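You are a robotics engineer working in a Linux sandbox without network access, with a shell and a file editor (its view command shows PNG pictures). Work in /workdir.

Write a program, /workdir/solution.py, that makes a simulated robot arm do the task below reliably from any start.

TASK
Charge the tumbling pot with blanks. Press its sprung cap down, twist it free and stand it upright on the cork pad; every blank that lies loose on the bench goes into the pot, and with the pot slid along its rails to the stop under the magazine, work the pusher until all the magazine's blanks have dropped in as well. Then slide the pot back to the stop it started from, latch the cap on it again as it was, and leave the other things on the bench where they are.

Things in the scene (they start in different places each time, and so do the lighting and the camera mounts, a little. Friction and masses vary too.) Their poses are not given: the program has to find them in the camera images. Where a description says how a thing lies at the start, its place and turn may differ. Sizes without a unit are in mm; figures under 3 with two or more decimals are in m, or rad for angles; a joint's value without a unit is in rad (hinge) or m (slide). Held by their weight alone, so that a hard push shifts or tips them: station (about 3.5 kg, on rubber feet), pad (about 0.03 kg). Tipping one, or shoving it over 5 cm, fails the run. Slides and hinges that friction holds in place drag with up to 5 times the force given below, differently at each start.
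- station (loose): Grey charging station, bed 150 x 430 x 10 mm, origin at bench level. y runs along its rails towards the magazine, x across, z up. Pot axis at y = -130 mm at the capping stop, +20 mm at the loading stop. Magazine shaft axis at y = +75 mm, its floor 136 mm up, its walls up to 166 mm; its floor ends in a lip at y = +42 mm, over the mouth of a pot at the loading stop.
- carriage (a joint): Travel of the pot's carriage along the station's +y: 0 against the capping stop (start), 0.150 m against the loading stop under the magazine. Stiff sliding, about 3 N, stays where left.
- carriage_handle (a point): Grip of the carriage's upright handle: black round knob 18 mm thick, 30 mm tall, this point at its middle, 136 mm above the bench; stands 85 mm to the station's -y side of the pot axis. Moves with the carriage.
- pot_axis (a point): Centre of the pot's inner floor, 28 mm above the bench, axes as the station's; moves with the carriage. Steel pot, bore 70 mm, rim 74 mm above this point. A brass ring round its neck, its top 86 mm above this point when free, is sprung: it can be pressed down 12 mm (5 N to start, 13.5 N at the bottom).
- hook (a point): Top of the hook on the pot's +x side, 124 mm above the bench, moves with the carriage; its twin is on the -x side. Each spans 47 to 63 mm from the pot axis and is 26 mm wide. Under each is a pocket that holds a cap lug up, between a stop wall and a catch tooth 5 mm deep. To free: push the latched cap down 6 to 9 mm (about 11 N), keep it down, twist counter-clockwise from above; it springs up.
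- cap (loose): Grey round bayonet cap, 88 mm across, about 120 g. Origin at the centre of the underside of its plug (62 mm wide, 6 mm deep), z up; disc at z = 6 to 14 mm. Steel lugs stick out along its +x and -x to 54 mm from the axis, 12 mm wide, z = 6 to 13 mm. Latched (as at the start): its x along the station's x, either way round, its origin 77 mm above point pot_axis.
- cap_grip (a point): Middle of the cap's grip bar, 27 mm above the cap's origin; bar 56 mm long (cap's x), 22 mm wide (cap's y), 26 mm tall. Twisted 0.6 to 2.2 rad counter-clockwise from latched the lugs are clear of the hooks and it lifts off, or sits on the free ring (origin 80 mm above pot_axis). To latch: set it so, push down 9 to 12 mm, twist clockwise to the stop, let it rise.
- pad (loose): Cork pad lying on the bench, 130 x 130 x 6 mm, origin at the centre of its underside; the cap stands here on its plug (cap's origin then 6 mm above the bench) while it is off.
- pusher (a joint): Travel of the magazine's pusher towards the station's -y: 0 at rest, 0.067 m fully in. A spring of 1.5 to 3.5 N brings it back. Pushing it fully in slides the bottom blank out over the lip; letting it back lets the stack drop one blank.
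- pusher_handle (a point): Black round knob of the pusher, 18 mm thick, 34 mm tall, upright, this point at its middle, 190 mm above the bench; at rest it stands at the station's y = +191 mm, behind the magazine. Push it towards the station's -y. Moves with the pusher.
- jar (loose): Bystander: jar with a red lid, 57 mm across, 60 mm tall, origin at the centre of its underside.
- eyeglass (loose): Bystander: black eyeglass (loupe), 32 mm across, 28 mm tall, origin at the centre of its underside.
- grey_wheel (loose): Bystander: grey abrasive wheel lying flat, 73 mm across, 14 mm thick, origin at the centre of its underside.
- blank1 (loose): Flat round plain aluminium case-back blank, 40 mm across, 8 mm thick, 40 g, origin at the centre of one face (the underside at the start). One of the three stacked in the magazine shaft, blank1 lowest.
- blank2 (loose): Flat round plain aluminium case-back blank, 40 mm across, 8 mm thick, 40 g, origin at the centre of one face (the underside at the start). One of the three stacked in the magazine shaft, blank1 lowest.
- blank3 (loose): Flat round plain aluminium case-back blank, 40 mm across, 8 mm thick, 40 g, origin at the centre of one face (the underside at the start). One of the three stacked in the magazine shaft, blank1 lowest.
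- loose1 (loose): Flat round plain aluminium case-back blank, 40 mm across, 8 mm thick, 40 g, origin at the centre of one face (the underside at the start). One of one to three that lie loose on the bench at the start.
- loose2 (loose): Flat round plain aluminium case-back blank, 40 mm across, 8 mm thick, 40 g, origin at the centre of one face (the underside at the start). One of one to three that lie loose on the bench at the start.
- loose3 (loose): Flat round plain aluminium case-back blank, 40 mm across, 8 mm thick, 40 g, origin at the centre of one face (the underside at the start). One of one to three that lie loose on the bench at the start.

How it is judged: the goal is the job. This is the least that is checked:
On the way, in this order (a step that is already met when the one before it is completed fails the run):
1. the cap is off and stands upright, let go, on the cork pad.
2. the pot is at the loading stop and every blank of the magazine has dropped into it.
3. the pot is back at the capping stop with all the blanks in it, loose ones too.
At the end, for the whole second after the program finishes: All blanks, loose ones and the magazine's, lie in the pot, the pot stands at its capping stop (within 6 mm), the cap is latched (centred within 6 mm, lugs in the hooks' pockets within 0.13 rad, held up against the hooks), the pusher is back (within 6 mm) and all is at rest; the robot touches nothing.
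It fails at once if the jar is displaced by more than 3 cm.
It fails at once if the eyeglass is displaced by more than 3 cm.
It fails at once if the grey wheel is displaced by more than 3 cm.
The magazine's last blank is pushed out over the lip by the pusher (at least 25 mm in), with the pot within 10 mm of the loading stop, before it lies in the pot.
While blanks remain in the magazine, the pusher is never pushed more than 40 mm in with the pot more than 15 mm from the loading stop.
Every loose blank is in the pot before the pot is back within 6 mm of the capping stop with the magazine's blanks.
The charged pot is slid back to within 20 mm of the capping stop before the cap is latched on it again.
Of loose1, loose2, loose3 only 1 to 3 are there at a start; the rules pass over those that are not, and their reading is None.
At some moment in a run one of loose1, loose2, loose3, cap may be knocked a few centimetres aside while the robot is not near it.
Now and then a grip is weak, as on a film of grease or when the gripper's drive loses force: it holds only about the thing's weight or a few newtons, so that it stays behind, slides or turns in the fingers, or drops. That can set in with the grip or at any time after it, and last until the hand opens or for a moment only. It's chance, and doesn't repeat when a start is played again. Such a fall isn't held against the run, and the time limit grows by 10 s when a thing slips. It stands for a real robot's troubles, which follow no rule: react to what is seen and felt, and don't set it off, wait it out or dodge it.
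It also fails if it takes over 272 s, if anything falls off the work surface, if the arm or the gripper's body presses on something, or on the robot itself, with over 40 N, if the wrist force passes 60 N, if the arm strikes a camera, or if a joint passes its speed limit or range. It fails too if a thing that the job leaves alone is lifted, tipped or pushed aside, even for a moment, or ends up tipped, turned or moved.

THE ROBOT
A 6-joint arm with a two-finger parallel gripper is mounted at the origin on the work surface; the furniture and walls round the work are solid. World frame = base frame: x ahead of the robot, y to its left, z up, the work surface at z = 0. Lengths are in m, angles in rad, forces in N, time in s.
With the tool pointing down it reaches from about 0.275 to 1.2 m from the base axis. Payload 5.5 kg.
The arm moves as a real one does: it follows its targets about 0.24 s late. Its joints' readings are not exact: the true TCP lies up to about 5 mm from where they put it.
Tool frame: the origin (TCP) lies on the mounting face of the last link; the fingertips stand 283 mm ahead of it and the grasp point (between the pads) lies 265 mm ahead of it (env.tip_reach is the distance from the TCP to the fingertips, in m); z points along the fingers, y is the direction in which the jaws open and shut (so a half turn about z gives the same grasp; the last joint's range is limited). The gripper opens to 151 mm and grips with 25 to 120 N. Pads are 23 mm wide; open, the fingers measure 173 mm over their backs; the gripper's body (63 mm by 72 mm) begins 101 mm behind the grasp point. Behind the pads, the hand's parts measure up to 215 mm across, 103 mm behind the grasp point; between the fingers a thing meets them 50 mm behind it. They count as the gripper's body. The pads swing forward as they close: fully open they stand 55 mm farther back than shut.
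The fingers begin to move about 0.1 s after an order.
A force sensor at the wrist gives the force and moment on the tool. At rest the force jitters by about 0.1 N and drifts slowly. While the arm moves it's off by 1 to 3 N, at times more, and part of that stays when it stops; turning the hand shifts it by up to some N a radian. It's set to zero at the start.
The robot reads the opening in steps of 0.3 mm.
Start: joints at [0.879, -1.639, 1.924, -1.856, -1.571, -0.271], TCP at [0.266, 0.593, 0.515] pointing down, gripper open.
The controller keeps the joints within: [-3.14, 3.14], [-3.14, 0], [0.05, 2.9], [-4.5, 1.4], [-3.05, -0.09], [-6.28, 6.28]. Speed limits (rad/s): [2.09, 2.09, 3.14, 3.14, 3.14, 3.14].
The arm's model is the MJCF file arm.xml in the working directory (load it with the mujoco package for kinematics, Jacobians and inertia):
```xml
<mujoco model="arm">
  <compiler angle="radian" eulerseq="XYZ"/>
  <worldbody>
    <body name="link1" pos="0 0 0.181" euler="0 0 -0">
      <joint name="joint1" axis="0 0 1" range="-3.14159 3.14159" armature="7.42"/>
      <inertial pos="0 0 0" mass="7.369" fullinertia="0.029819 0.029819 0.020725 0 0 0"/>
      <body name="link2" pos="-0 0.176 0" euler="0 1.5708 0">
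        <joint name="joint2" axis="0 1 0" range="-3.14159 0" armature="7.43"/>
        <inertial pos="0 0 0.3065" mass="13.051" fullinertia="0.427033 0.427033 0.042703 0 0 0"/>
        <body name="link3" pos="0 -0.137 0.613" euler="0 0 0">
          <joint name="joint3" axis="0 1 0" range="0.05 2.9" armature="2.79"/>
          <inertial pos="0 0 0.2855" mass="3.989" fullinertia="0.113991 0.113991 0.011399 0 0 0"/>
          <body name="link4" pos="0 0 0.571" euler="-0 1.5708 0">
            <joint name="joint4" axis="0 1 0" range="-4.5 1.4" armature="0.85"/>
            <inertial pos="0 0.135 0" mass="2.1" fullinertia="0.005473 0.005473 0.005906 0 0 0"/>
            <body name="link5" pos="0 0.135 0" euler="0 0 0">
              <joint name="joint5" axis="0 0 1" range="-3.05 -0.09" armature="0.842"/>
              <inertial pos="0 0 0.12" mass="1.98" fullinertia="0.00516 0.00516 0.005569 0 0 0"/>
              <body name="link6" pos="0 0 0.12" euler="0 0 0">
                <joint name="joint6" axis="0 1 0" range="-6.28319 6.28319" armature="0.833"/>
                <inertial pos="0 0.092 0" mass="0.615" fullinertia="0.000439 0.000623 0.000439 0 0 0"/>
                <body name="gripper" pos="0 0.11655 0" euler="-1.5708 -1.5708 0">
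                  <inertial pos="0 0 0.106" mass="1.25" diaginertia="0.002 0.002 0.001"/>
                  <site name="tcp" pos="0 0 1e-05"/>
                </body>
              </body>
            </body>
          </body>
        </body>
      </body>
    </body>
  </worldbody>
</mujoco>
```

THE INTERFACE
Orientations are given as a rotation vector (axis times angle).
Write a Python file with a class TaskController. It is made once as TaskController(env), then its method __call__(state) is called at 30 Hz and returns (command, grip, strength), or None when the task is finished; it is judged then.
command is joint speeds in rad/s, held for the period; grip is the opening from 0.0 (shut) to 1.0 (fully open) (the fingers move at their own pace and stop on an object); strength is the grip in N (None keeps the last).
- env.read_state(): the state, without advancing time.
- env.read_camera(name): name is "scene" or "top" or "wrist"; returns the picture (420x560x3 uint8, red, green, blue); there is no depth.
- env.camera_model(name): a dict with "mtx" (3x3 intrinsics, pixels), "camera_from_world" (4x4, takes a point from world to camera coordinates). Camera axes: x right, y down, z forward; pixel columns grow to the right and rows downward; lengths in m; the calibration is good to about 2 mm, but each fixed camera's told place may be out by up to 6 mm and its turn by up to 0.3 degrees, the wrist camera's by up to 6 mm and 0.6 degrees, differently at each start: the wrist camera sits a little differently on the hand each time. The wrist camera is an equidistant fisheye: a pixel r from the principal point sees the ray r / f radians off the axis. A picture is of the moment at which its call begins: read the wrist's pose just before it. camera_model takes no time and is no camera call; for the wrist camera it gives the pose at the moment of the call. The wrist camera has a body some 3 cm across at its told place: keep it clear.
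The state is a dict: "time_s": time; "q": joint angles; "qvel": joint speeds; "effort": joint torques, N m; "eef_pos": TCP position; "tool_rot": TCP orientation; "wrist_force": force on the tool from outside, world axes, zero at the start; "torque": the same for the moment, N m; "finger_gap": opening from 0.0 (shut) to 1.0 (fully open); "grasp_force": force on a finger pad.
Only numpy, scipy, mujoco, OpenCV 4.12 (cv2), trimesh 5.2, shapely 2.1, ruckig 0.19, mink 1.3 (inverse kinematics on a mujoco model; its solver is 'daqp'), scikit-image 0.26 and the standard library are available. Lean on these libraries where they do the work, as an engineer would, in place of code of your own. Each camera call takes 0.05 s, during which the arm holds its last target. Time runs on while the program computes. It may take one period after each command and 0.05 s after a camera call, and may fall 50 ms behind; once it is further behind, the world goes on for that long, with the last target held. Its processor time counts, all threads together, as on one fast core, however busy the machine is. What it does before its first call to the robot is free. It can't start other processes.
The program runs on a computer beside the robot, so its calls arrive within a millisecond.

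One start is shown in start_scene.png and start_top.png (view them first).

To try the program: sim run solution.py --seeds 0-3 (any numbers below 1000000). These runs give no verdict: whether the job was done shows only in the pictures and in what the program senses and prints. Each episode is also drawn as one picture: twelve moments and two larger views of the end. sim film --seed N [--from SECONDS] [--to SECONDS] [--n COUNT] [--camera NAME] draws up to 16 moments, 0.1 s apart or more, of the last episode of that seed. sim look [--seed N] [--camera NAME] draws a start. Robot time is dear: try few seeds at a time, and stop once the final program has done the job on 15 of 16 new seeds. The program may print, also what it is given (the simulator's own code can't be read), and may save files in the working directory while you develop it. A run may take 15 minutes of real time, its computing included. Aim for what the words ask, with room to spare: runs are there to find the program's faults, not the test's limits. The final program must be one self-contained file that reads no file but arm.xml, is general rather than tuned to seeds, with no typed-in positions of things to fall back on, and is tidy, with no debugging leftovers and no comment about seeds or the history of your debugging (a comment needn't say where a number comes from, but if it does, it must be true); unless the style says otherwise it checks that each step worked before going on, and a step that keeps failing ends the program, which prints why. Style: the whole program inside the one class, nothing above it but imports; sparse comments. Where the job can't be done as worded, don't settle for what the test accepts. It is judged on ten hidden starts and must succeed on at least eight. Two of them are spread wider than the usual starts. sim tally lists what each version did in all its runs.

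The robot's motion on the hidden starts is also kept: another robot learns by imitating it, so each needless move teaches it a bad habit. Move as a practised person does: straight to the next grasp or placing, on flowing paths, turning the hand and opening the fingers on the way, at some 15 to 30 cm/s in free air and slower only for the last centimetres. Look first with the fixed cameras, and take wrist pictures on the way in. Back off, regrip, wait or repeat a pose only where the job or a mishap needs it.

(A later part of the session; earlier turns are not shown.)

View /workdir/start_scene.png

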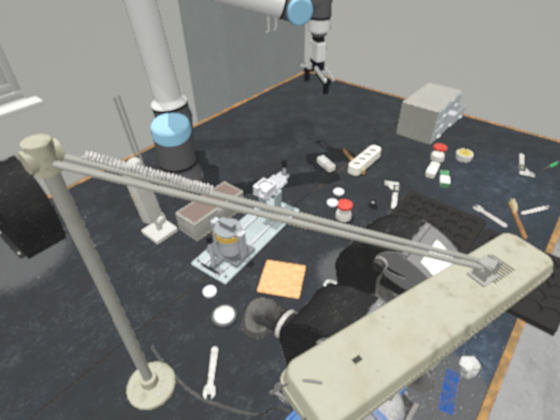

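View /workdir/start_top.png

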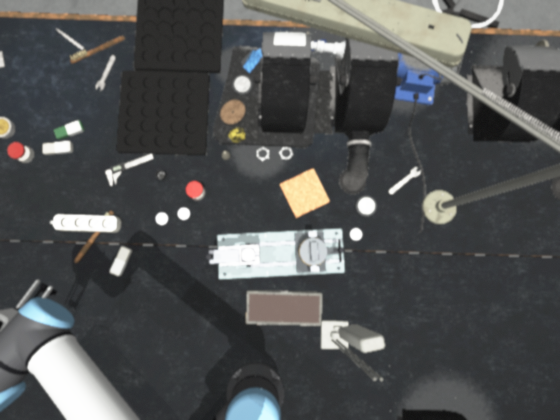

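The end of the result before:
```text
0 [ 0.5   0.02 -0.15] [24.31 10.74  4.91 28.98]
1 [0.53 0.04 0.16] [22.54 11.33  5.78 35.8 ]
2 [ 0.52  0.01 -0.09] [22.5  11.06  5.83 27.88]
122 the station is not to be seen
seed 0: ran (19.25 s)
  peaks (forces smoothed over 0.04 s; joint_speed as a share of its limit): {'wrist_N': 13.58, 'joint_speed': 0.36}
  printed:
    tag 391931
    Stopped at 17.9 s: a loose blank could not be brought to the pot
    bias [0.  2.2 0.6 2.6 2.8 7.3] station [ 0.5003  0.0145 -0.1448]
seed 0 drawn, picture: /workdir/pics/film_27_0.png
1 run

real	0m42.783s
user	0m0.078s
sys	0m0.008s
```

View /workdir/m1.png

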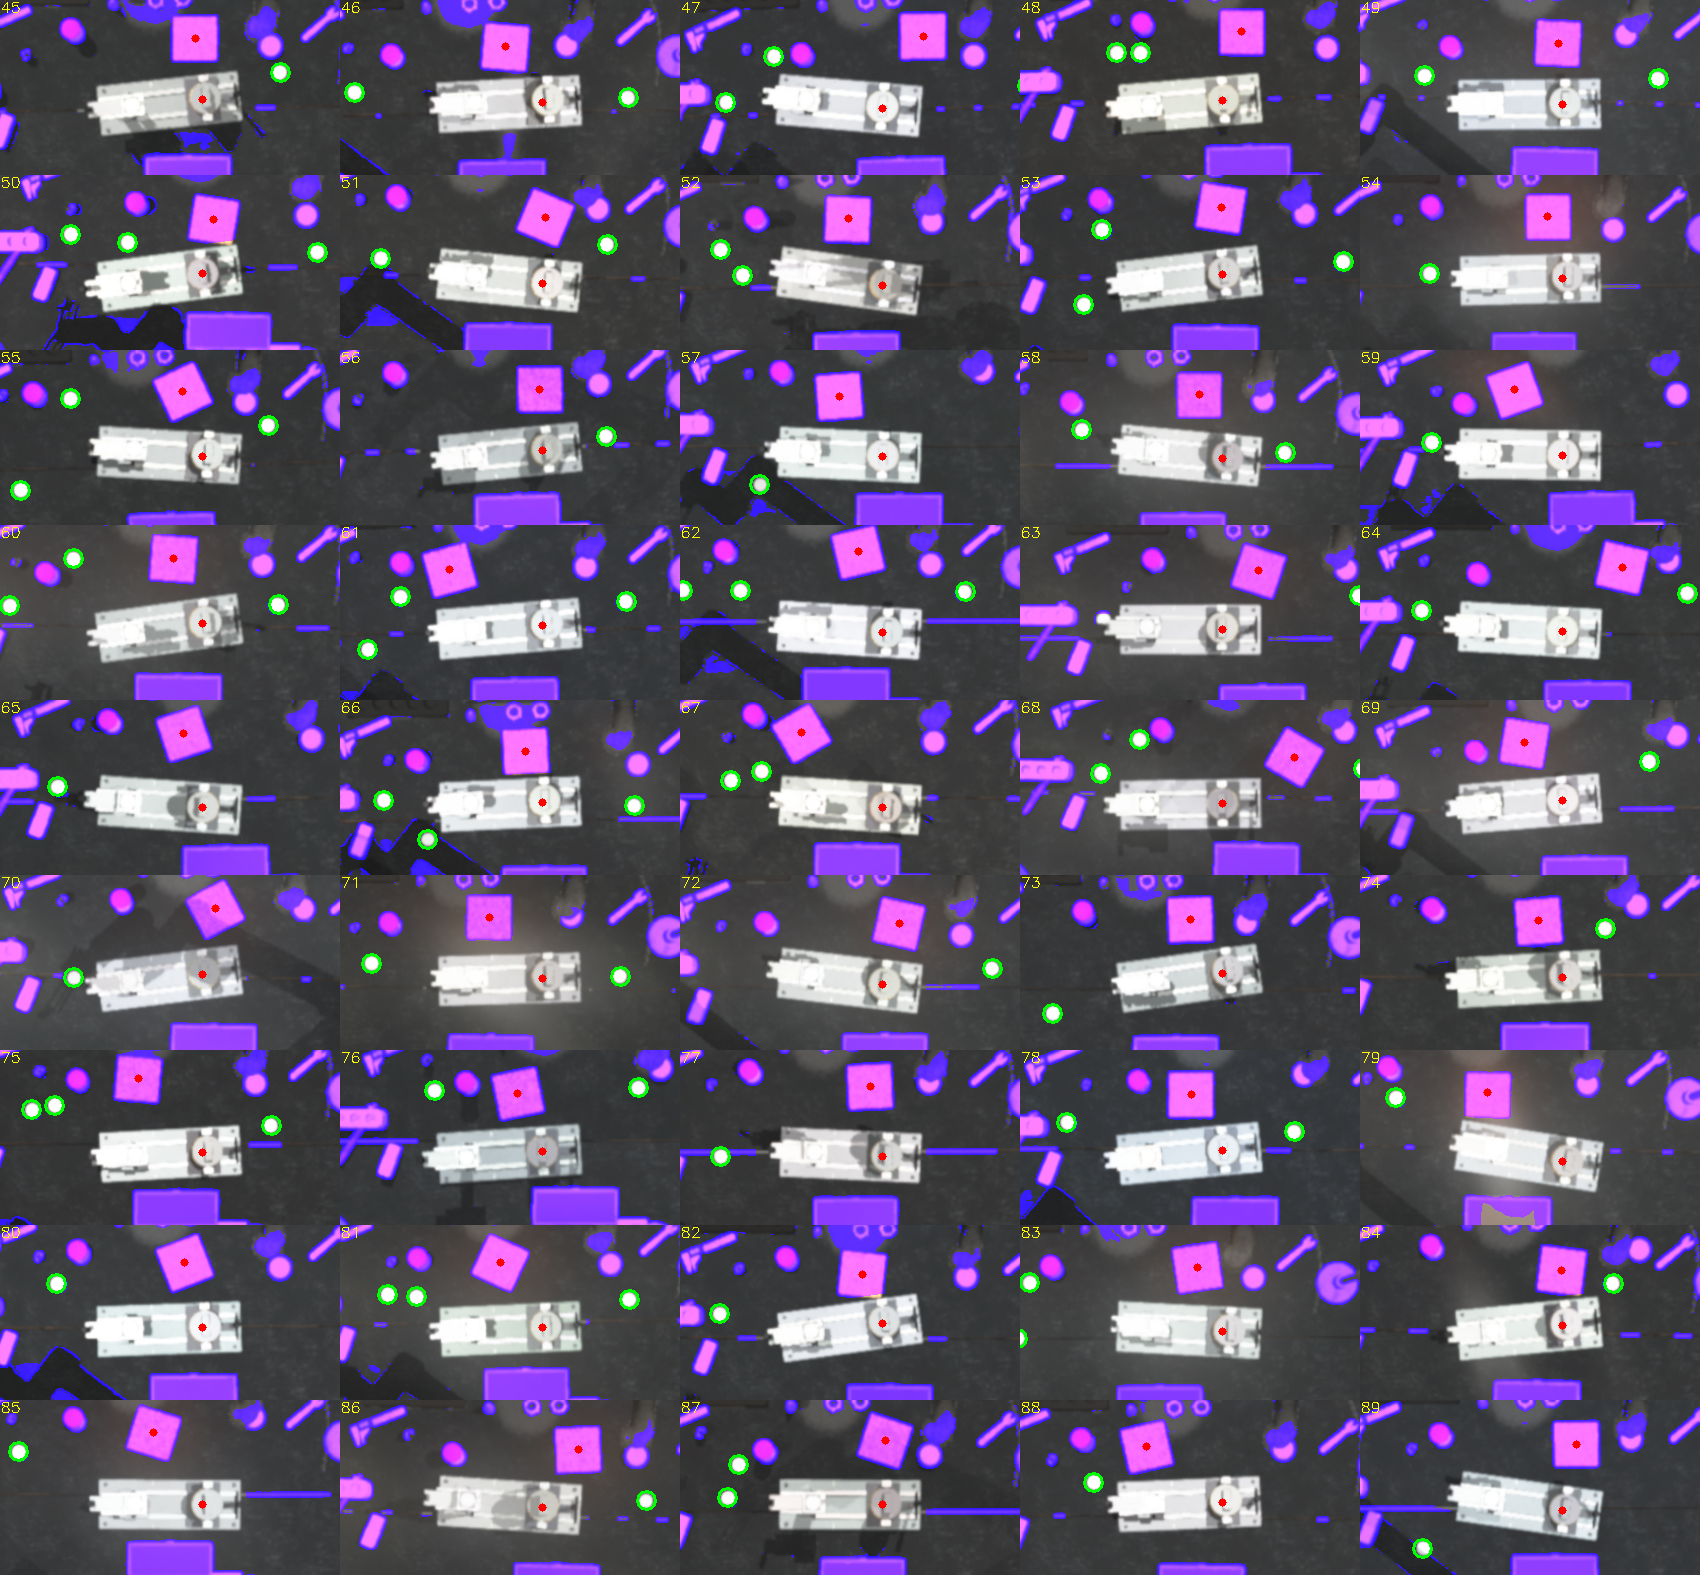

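```bash
cd /workdir; cat > show.py <<'E'
import pickle,sys,numpy as np
d=pickle.load(open(f'd/r{sys.argv[1]}.pkl','rb'));a,b=float(sys.argv[2]),float(sys.argv[3]);k=int(sys.argv[4]) if len(sys.argv)>4 else 1
sx,sy,w=d['station'];c,s=np.cos(w),np.sin(w);Rm=np.array([[c,s,0],[-s,c,0],[0,0,1]])
for i,l in enumerate(d['log']):
    st=l['st'];t=st['time_s']
    if a<=t<=b and i%k==0:
        p=Rm@(l['here'][:3]-[sx,sy,0])*1e3;F=Rm@st['wrist_force']
        print('%.2f p %6.1f %6.1f %6.1f %6.3f F %5.1f %5.1f %5.1f Tz %5.2f gap %5.1f gf %3.0f %s'%(t,*p,l['here'][3]-w,*F,st['torque'][2],st['finger_gap']*151,st['grasp_force'],'/'.join(l['w'][-3:])))
E
python show.py 0 3 11.5 2
```

View /workdir/pics/film_27_0.png

```text
3.05 p  -35.2  -49.2  247.3  0.147 F   2.3  -2.6   2.2 Tz -0.02 gap  44.2 gf   0 uncap/grip/follow
3.12 p  -29.2  -61.8  244.1  0.124 F   2.9  -1.5   1.0 Tz -0.02 gap  44.2 gf   0 uncap/grip/follow
3.18 p  -23.5  -73.8  237.1  0.101 F   2.4  -2.6   0.9 Tz -0.03 gap  44.2 gf   0 uncap/grip/follow
3.25 p  -18.4  -85.2  226.5  0.081 F   2.7  -2.3   1.2 Tz -0.03 gap  44.2 gf   0 uncap/grip/follow
3.32 p  -13.6  -96.0  214.4  0.061 F   3.9  -3.9  -0.1 Tz -0.02 gap  44.2 gf   0 uncap/grip/follow
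3.38 p   -9.2 -106.1  201.8  0.043 F   2.4  -2.7  -0.8 Tz -0.03 gap  44.2 gf   0 uncap/grip/follow
3.45 p   -5.5 -114.7  189.5  0.027 F   2.2  -2.8   1.0 Tz -0.02 gap  44.2 gf   0 uncap/grip/touch
3.52 p   -2.6 -121.5  177.5  0.015 F   3.4  -2.1  -1.1 Tz -0.03 gap  44.2 gf   0 uncap/grip/touch
3.58 p   -0.8 -126.2  166.0  0.007 F   2.7  -2.9  -0.5 Tz -0.03 gap  44.2 gf   0 uncap/grip/touch
3.65 p    0.2 -128.8  155.3  0.002 F   2.1  -2.7  -1.2 Tz -0.03 gap  44.2 gf   0 uncap/grip/touch
3.72 p    0.5 -130.0  146.0  0.000 F   2.2  -2.7  -0.8 Tz -0.02 gap  44.2 gf   0 uncap/grip/touch
3.78 p    0.5 -130.3  138.1 -0.001 F   2.6  -2.5  -0.0 Tz -0.03 gap  44.2 gf   0 uncap/grip/touch
3.85 p    0.4 -130.3  131.9 -0.001 F   2.9  -2.1  -0.5 Tz -0.03 gap  44.2 gf   0 uncap/grip/touch
3.92 p    0.2 -130.2  127.3 -0.000 F   2.5  -1.7  -1.2 Tz -0.03 gap  44.2 gf   0 uncap/grip/touch
3.98 p    0.1 -130.1  124.1 -0.000 F   1.9  -1.8  -0.2 Tz -0.03 gap  44.2 gf   0 uncap/grip/touch
4.05 p    0.0 -130.0  121.9 -0.000 F   2.3  -1.7  -0.3 Tz -0.02 gap  44.2 gf   0 uncap/grip/wait
4.12 p   -0.0 -130.0  120.6 -0.000 F   2.5  -2.0  -0.3 Tz -0.03 gap  44.2 gf   0 uncap/grip/wait
4.18 p   -0.0 -130.0  120.0 -0.000 F   2.5  -2.0  -0.4 Tz -0.03 gap  40.3 gf   0 uncap/grip
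4.25 p   -0.0 -130.0  119.8 -0.000 F   2.5  -1.7  -0.1 Tz -0.02 gap  29.8 gf   0 uncap/grip
4.32 p    0.0 -130.1  119.9 -0.000 F   1.4  -1.0   5.3 Tz -0.02 gap  20.0 gf  49 uncap/grip
4.38 p    0.2 -130.1  120.2 -0.000 F   0.9  -1.3   5.2 Tz -0.03 gap  20.0 gf  51 unlatch/press_cap/touch
4.45 p    0.3 -130.1  120.2 -0.000 F   1.3  -1.4   4.3 Tz -0.03 gap  20.0 gf  51 unlatch/press_cap/touch
4.52 p    0.3 -130.1  120.2 -0.000 F   0.9  -1.4   5.2 Tz -0.03 gap  20.0 gf  51 unlatch/press_cap/touch
4.58 p    0.3 -130.2  119.8  0.000 F   1.0  -1.3   5.7 Tz -0.02 gap  20.0 gf  51 unlatch/press_cap/touch
4.65 p    0.4 -130.2  119.0  0.000 F   0.9  -1.3   6.3 Tz -0.02 gap  20.0 gf  51 unlatch/press_cap/touch
4.72 p    0.4 -130.2  117.7  0.000 F   0.5  -1.4   7.3 Tz -0.02 gap  20.0 gf  51 unlatch/press_cap/touch
4.78 p    0.4 -130.2  116.3  0.000 F   0.3  -1.4   7.9 Tz -0.03 gap  20.0 gf  51 unlatch/press_cap/touch
4.85 p    0.4 -130.2  115.0  0.000 F   0.4  -1.3   8.7 Tz -0.03 gap  20.0 gf  52 unlatch/press_cap/touch
4.92 p    0.5 -130.2  114.0  0.000 F   0.3  -0.9   9.6 Tz -0.02 gap  20.0 gf  52 unlatch/press_cap/touch
4.98 p    0.5 -130.2  113.5 -0.000 F   0.2  -0.9   9.8 Tz -0.03 gap  20.0 gf  52 unlatch/press_cap/touch
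5.05 p    0.5 -130.2  113.2  0.000 F  -0.0  -1.0  10.0 Tz -0.03 gap  20.0 gf  52 unlatch/press_cap/touch
5.12 p    0.5 -130.2  113.1  0.000 F  -0.1  -0.9  10.1 Tz -0.02 gap  20.0 gf  52 unlatch/press_cap/touch
5.18 p    0.5 -130.2  113.1  0.000 F   0.0  -0.9  10.1 Tz -0.03 gap  20.0 gf  52 unlatch/press_cap/touch
5.25 p    0.5 -130.2  113.1  0.000 F  -0.1  -1.1  10.2 Tz -0.03 gap  20.0 gf  52 unlatch/move/follow
5.32 p    0.5 -130.2  113.2  0.000 F  -0.1  -1.0  10.1 Tz -0.04 gap  20.0 gf  52 unlatch/move/follow
5.38 p    0.6 -130.3  113.2  0.002 F   0.6  -1.0  10.2 Tz -0.09 gap  20.0 gf  52 unlatch/move/follow
5.45 p    0.7 -130.3  113.3  0.013 F   1.5  -1.9  10.3 Tz -0.12 gap  20.0 gf  52 unlatch/move/follow
5.52 p    0.8 -130.4  113.3  0.041 F   1.8  -2.5  10.8 Tz -0.13 gap  20.0 gf  52 unlatch/move/follow
5.58 p    0.8 -130.4  113.4  0.090 F   1.8  -1.8  10.6 Tz -0.13 gap  20.0 gf  52 unlatch/move/follow
5.65 p    0.8 -130.4  113.4  0.156 F   1.7  -1.6  10.6 Tz -0.12 gap  20.0 gf  52 unlatch/move/follow
5.72 p    0.8 -130.4  113.4  0.229 F   2.8  -2.5  10.7 Tz -0.12 gap  20.0 gf  52 unlatch/move/follow
5.78 p    0.8 -130.4  113.4  0.304 F   2.4  -2.2  10.7 Tz -0.11 gap  20.0 gf  52 unlatch/move/follow
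5.85 p    0.8 -130.4  113.4  0.381 F   2.2  -1.3   9.9 Tz -0.12 gap  20.0 gf  52 unlatch/move/follow
5.92 p    0.8 -130.4  113.4  0.457 F   2.3  -1.4  10.8 Tz -0.10 gap  20.0 gf  52 unlatch/move/follow
5.98 p    0.8 -130.4  113.4  0.531 F   2.2  -0.3  10.8 Tz -0.11 gap  20.0 gf  52 unlatch/move/follow
6.05 p    0.8 -130.4  113.4  0.600 F   1.5  -0.5  10.2 Tz -0.10 gap  20.0 gf  52 uncap/unlatch/wait
6.12 p    0.8 -130.4  113.4  0.662 F   1.1  -0.2  10.1 Tz -0.11 gap  20.0 gf  52 uncap/unlatch/wait
6.18 p    0.8 -130.4  113.4  0.715 F   1.2  -0.6  10.8 Tz -0.10 gap  20.0 gf  52 uncap/park_cap/follow
6.25 p    0.8 -130.4  113.4  0.757 F   0.8  -0.8  10.1 Tz -0.10 gap  20.0 gf  52 uncap/park_cap/follow
6.32 p    0.8 -130.4  113.5  0.783 F   0.8  -0.7  10.2 Tz -0.10 gap  20.0 gf  52 uncap/park_cap/follow
6.38 p    0.7 -130.4  114.1  0.796 F   1.7  -0.6   8.7 Tz -0.09 gap  20.0 gf  52 uncap/park_cap/follow
6.45 p    0.6 -130.3  116.6  0.801 F   2.4  -0.7   5.8 Tz -0.05 gap  20.0 gf  51 uncap/park_cap/follow
6.52 p    0.5 -130.1  122.6  0.801 F   0.1  -2.5   0.9 Tz -0.01 gap  20.0 gf  51 uncap/park_cap/follow
6.58 p    1.1 -129.0  132.1  0.801 F  -1.0  -1.9  -2.3 Tz -0.01 gap  20.0 gf  50 uncap/park_cap/follow
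6.65 p    5.0 -126.1  143.1  0.801 F   0.4  -1.9  -0.1 Tz -0.01 gap  20.0 gf  50 uncap/park_cap/follow
6.72 p   12.8 -120.1  151.7  0.800 F   0.6  -2.2   1.9 Tz -0.01 gap  20.0 gf  50 uncap/park_cap/follow
6.78 p   23.9 -111.1  156.2  0.800 F  -0.1  -1.9  -0.0 Tz -0.01 gap  20.0 gf  50 uncap/park_cap/follow
6.85 p   36.6 -100.3  157.5  0.800 F   2.1  -0.6   0.7 Tz -0.01 gap  20.0 gf  50 uncap/park_cap/follow
6.92 p   50.0  -88.8  157.5  0.800 F  -0.5  -0.4   0.5 Tz -0.00 gap  20.0 gf  50 uncap/park_cap/follow
6.98 p   63.6  -77.2  156.5  0.800 F   1.4  -0.1   0.2 Tz -0.01 gap  20.0 gf  50 uncap/park_cap/follow
7.05 p   77.1  -65.6  154.1  0.800 F   1.3  -1.0   0.7 Tz -0.01 gap  20.0 gf  50 uncap/park_cap/follow
7.12 p   90.3  -54.1  149.9  0.800 F   0.5   0.6   0.5 Tz -0.01 gap  20.0 gf  50 uncap/park_cap/follow
7.18 p  103.3  -42.8  144.4  0.800 F   0.6   0.4   0.1 Tz -0.00 gap  20.0 gf  50 uncap/park_cap/follow
7.25 p  116.1  -31.6  138.3  0.800 F   0.6   0.2  -2.1 Tz -0.01 gap  20.0 gf  50 uncap/park_cap/follow
7.32 p  128.9  -20.4  132.2  0.800 F   1.7   0.4  -0.8 Tz -0.02 gap  20.0 gf  50 uncap/park_cap/follow
7.38 p  141.7   -9.3  126.0  0.800 F   0.9   0.1  -0.6 Tz -0.01 gap  20.0 gf  50 uncap/park_cap/follow
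7.45 p  154.5    1.8  119.9  0.800 F   0.4   1.2  -1.0 Tz -0.01 gap  20.0 gf  50 uncap/park_cap/follow
7.52 p  166.8   12.5  113.4  0.800 F   2.0   0.4  -0.5 Tz -0.01 gap  20.0 gf  50 uncap/park_cap/follow
7.58 p  177.4   21.7  105.5  0.800 F   3.6   1.1  -0.7 Tz -0.01 gap  20.0 gf  50 uncap/park_cap/follow
7.65 p  184.8   28.3   95.2  0.800 F   1.9   0.5  -0.4 Tz -0.01 gap  20.0 gf  50 uncap/park_cap/follow
7.72 p  188.5   31.8   82.8  0.800 F   2.0   1.2  -1.2 Tz -0.02 gap  20.0 gf  50 uncap/park_cap/follow
7.78 p  189.6   33.3   70.0  0.800 F   1.8   1.1  -1.8 Tz -0.01 gap  20.0 gf  50 uncap/park_cap/follow
7.85 p  189.8   33.8   58.3  0.800 F   2.0   0.2  -1.2 Tz -0.00 gap  20.0 gf  50 uncap/park_cap/touch
7.92 p  189.7   33.8   48.4  0.800 F   0.7   1.4  -0.8 Tz -0.01 gap  20.0 gf  50 uncap/park_cap/touch
7.98 p  189.6   33.8   40.0  0.800 F   0.2  -0.8  -1.7 Tz -0.00 gap  20.0 gf  50 uncap/park_cap/touch
8.05 p  189.3   33.7   33.3  0.800 F   0.9   0.2  -2.3 Tz -0.01 gap  20.0 gf  50 uncap/park_cap/touch
8.12 p  189.1   33.7   28.3  0.800 F   0.8  -0.0  -1.4 Tz -0.00 gap  20.0 gf  50 uncap/park_cap/touch
8.18 p  189.0   33.7   24.9  0.800 F   1.0   0.0  -1.5 Tz -0.01 gap  20.0 gf  50 uncap/park_cap/touch
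8.25 p  189.0   33.7   22.8  0.800 F   1.2  -0.7  -1.2 Tz -0.01 gap  20.0 gf  50 uncap/park_cap/touch
8.32 p  189.0   33.7   21.6  0.800 F   0.9  -0.5  -1.0 Tz  0.00 gap  20.0 gf  50 uncap/park_cap/touch
8.38 p  189.0   33.7   20.9  0.800 F   0.9  -0.5  -0.8 Tz -0.01 gap  20.0 gf  50 uncap/park_cap/release
8.45 p  189.0   33.7   20.8  0.800 F   0.9  -0.4  -0.7 Tz -0.01 gap  20.0 gf  50 uncap/park_cap/release
8.52 p  189.1   33.7   20.8  0.800 F   0.9  -0.3   0.3 Tz -0.00 gap  28.7 gf   0 uncap/park_cap/release
8.58 p  189.1   33.7   20.9  0.800 F   1.0  -0.3   0.2 Tz -0.01 gap  39.6 gf   0 collect_blanks/load_blank/follow
8.65 p  189.1   33.7   20.9  0.800 F   1.1  -0.5   0.1 Tz -0.00 gap  43.8 gf   0 collect_blanks/load_blank/follow
8.72 p  189.1   33.7   21.0  0.800 F   1.0  -0.4   0.3 Tz -0.00 gap  47.7 gf   0 collect_blanks/load_blank/follow
8.78 p  189.0   33.7   21.7  0.800 F   1.7  -0.2  -0.6 Tz -0.01 gap  55.7 gf   0 collect_blanks/load_blank/follow
8.85 p  188.8   33.7   24.2  0.800 F   0.4  -0.0  -2.1 Tz -0.01 gap  56.1 gf   0 collect_blanks/load_blank/follow
8.92 p  188.7   33.6   30.4  0.800 F   0.6  -0.3  -1.4 Tz -0.01 gap  56.1 gf   0 collect_blanks/load_blank/follow
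8.98 p  188.7   33.3   41.1  0.798 F   0.9  -0.4  -0.6 Tz -0.00 gap  56.1 gf   0 collect_blanks/load_blank/follow
9.05 p  188.8   31.5   54.9  0.791 F   0.4  -0.2   0.7 Tz -0.01 gap  56.1 gf   0 collect_blanks/load_blank/follow
9.12 p  188.2   26.5   67.9  0.769 F   0.8   0.6   2.6 Tz -0.01 gap  56.1 gf   0 collect_blanks/load_blank/follow
9.18 p  186.3   17.1   76.6  0.730 F   1.8   0.5   2.2 Tz -0.00 gap  56.1 gf   0 collect_blanks/load_blank/follow
9.25 p  183.2    4.4   80.6  0.677 F   1.7   0.1   1.3 Tz -0.01 gap  56.1 gf   0 collect_blanks/load_blank/follow
9.32 p  179.4  -10.0   81.7  0.616 F   1.7  -0.3  -0.2 Tz -0.01 gap  56.1 gf   0 collect_blanks/load_blank/follow
9.38 p  175.6  -25.0   81.9  0.553 F   1.4  -1.2   0.8 Tz -0.01 gap  56.1 gf   0 collect_blanks/load_blank/follow
9.45 p  171.8  -40.0   81.9  0.490 F   2.0  -0.5   1.1 Tz -0.01 gap  56.1 gf   0 collect_blanks/load_blank/follow
9.52 p  168.0  -55.1   81.9  0.426 F   0.9  -0.5  -0.7 Tz -0.01 gap  56.1 gf   0 collect_blanks/load_blank/follow
9.58 p  164.3  -70.1   81.8  0.363 F   2.7  -0.8  -0.1 Tz -0.01 gap  56.1 gf   0 collect_blanks/load_blank/follow
9.65 p  160.6  -85.1   81.8  0.299 F   3.6  -2.1   0.1 Tz -0.01 gap  56.1 gf   0 collect_blanks/load_blank/follow
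9.72 p  156.9 -100.1   81.7  0.236 F   1.0  -1.7  -1.2 Tz -0.02 gap  56.1 gf   0 collect_blanks/load_blank/follow
9.78 p  153.2 -115.0   81.6  0.173 F   2.1  -1.1  -0.3 Tz -0.02 gap  56.1 gf   0 collect_blanks/load_blank/follow
9.85 p  149.5 -129.9   81.5  0.109 F   2.0  -1.6   0.4 Tz -0.02 gap  56.1 gf   0 collect_blanks/load_blank/follow
9.92 p  145.9 -144.8   81.4  0.046 F   2.0  -0.7  -1.5 Tz -0.02 gap  56.1 gf   0 collect_blanks/load_blank/follow
9.98 p  142.2 -159.8   81.3 -0.017 F   0.4  -0.8  -1.3 Tz -0.02 gap  56.1 gf   0 collect_blanks/load_blank/follow
10.05 p  138.4 -174.7   81.2 -0.080 F   2.1  -0.3  -0.8 Tz -0.02 gap  56.1 gf   0 collect_blanks/load_blank/follow
10.12 p  134.8 -189.6   81.1 -0.143 F   3.8  -2.0  -2.0 Tz -0.03 gap  56.1 gf   0 collect_blanks/load_blank/follow
10.23 p  128.6 -214.5   80.9 -0.248 F   0.4  -2.2  -0.2 Tz -0.00 gap  56.1 gf   0 collect_blanks/load_blank/follow
10.30 p  125.5 -226.6   80.7 -0.300 F   2.7  -3.0   0.2 Tz -0.03 gap  56.1 gf   0 collect_blanks/load_blank/follow
10.37 p  122.4 -238.9   80.3 -0.352 F   3.0  -3.6  -1.4 Tz -0.03 gap  56.1 gf   0 collect_blanks/load_blank/follow
10.43 p  119.3 -251.8   79.4 -0.407 F   2.9  -2.3   0.2 Tz -0.03 gap  56.1 gf   0 collect_blanks/load_blank/follow
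10.50 p  116.4 -264.6   77.4 -0.461 F   2.6  -4.6   1.8 Tz  0.00 gap  56.1 gf   0 collect_blanks/load_blank/follow
10.62 p  112.6 -281.9   67.3 -0.534 F   3.0  -5.9  -0.6 Tz  0.02 gap  56.1 gf   0 load_blank/grip/follow
10.68 p  111.1 -287.3   59.3 -0.558 F   2.7  -5.1   1.5 Tz  0.02 gap  56.1 gf   0 load_blank/grip/touch
10.75 p  110.5 -290.0   50.2 -0.570 F   2.1  -5.6   0.8 Tz  0.01 gap  56.1 gf   0 load_blank/grip/touch
10.82 p  110.2 -290.7   40.3 -0.573 F   1.9  -5.2  -0.7 Tz -0.01 gap  56.1 gf   0 load_blank/grip/touch
10.88 p  110.0 -290.6   30.9 -0.572 F   2.3  -3.8  -0.7 Tz -0.02 gap  56.1 gf   0 load_blank/grip/touch
10.95 p  109.8 -290.3   22.7 -0.571 F   3.2  -3.9  -1.4 Tz -0.03 gap  56.1 gf   0 load_blank/grip/touch
11.02 p  109.7 -290.1   15.9 -0.569 F   2.7  -3.7  -1.0 Tz -0.03 gap  56.1 gf   0 load_blank/grip/touch
11.08 p  109.6 -289.9   10.6 -0.568 F   2.2  -3.9  -1.9 Tz -0.03 gap  56.1 gf   0 load_blank/grip/touch
11.15 p  109.6 -289.7    6.8 -0.568 F   1.7  -3.5  -1.4 Tz -0.03 gap  56.1 gf   0 load_blank/grip/touch
11.22 p  109.6 -289.6    4.2 -0.567 F   1.6  -3.1  -1.8 Tz -0.02 gap  56.1 gf   0 load_blank/grip/touch
11.28 p  109.6 -289.5    2.5 -0.567 F   1.7  -3.6  -1.0 Tz -0.02 gap  56.1 gf   0 load_blank/grip/wait
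11.35 p  109.6 -289.5    1.6 -0.567 F   1.8  -3.5  -1.0 Tz -0.02 gap  56.1 gf   0 collect_blanks/load_blank/grip
11.42 p  109.7 -289.5    1.3 -0.567 F   1.9  -3.7  -1.1 Tz -0.03 gap  47.0 gf   0 collect_blanks/load_blank/grip
11.48 p  109.8 -289.5    1.3 -0.567 F  -2.6  -0.3  24.3 Tz -0.04 gap  36.8 gf  34 collect_blanks/load_blank/grip
```

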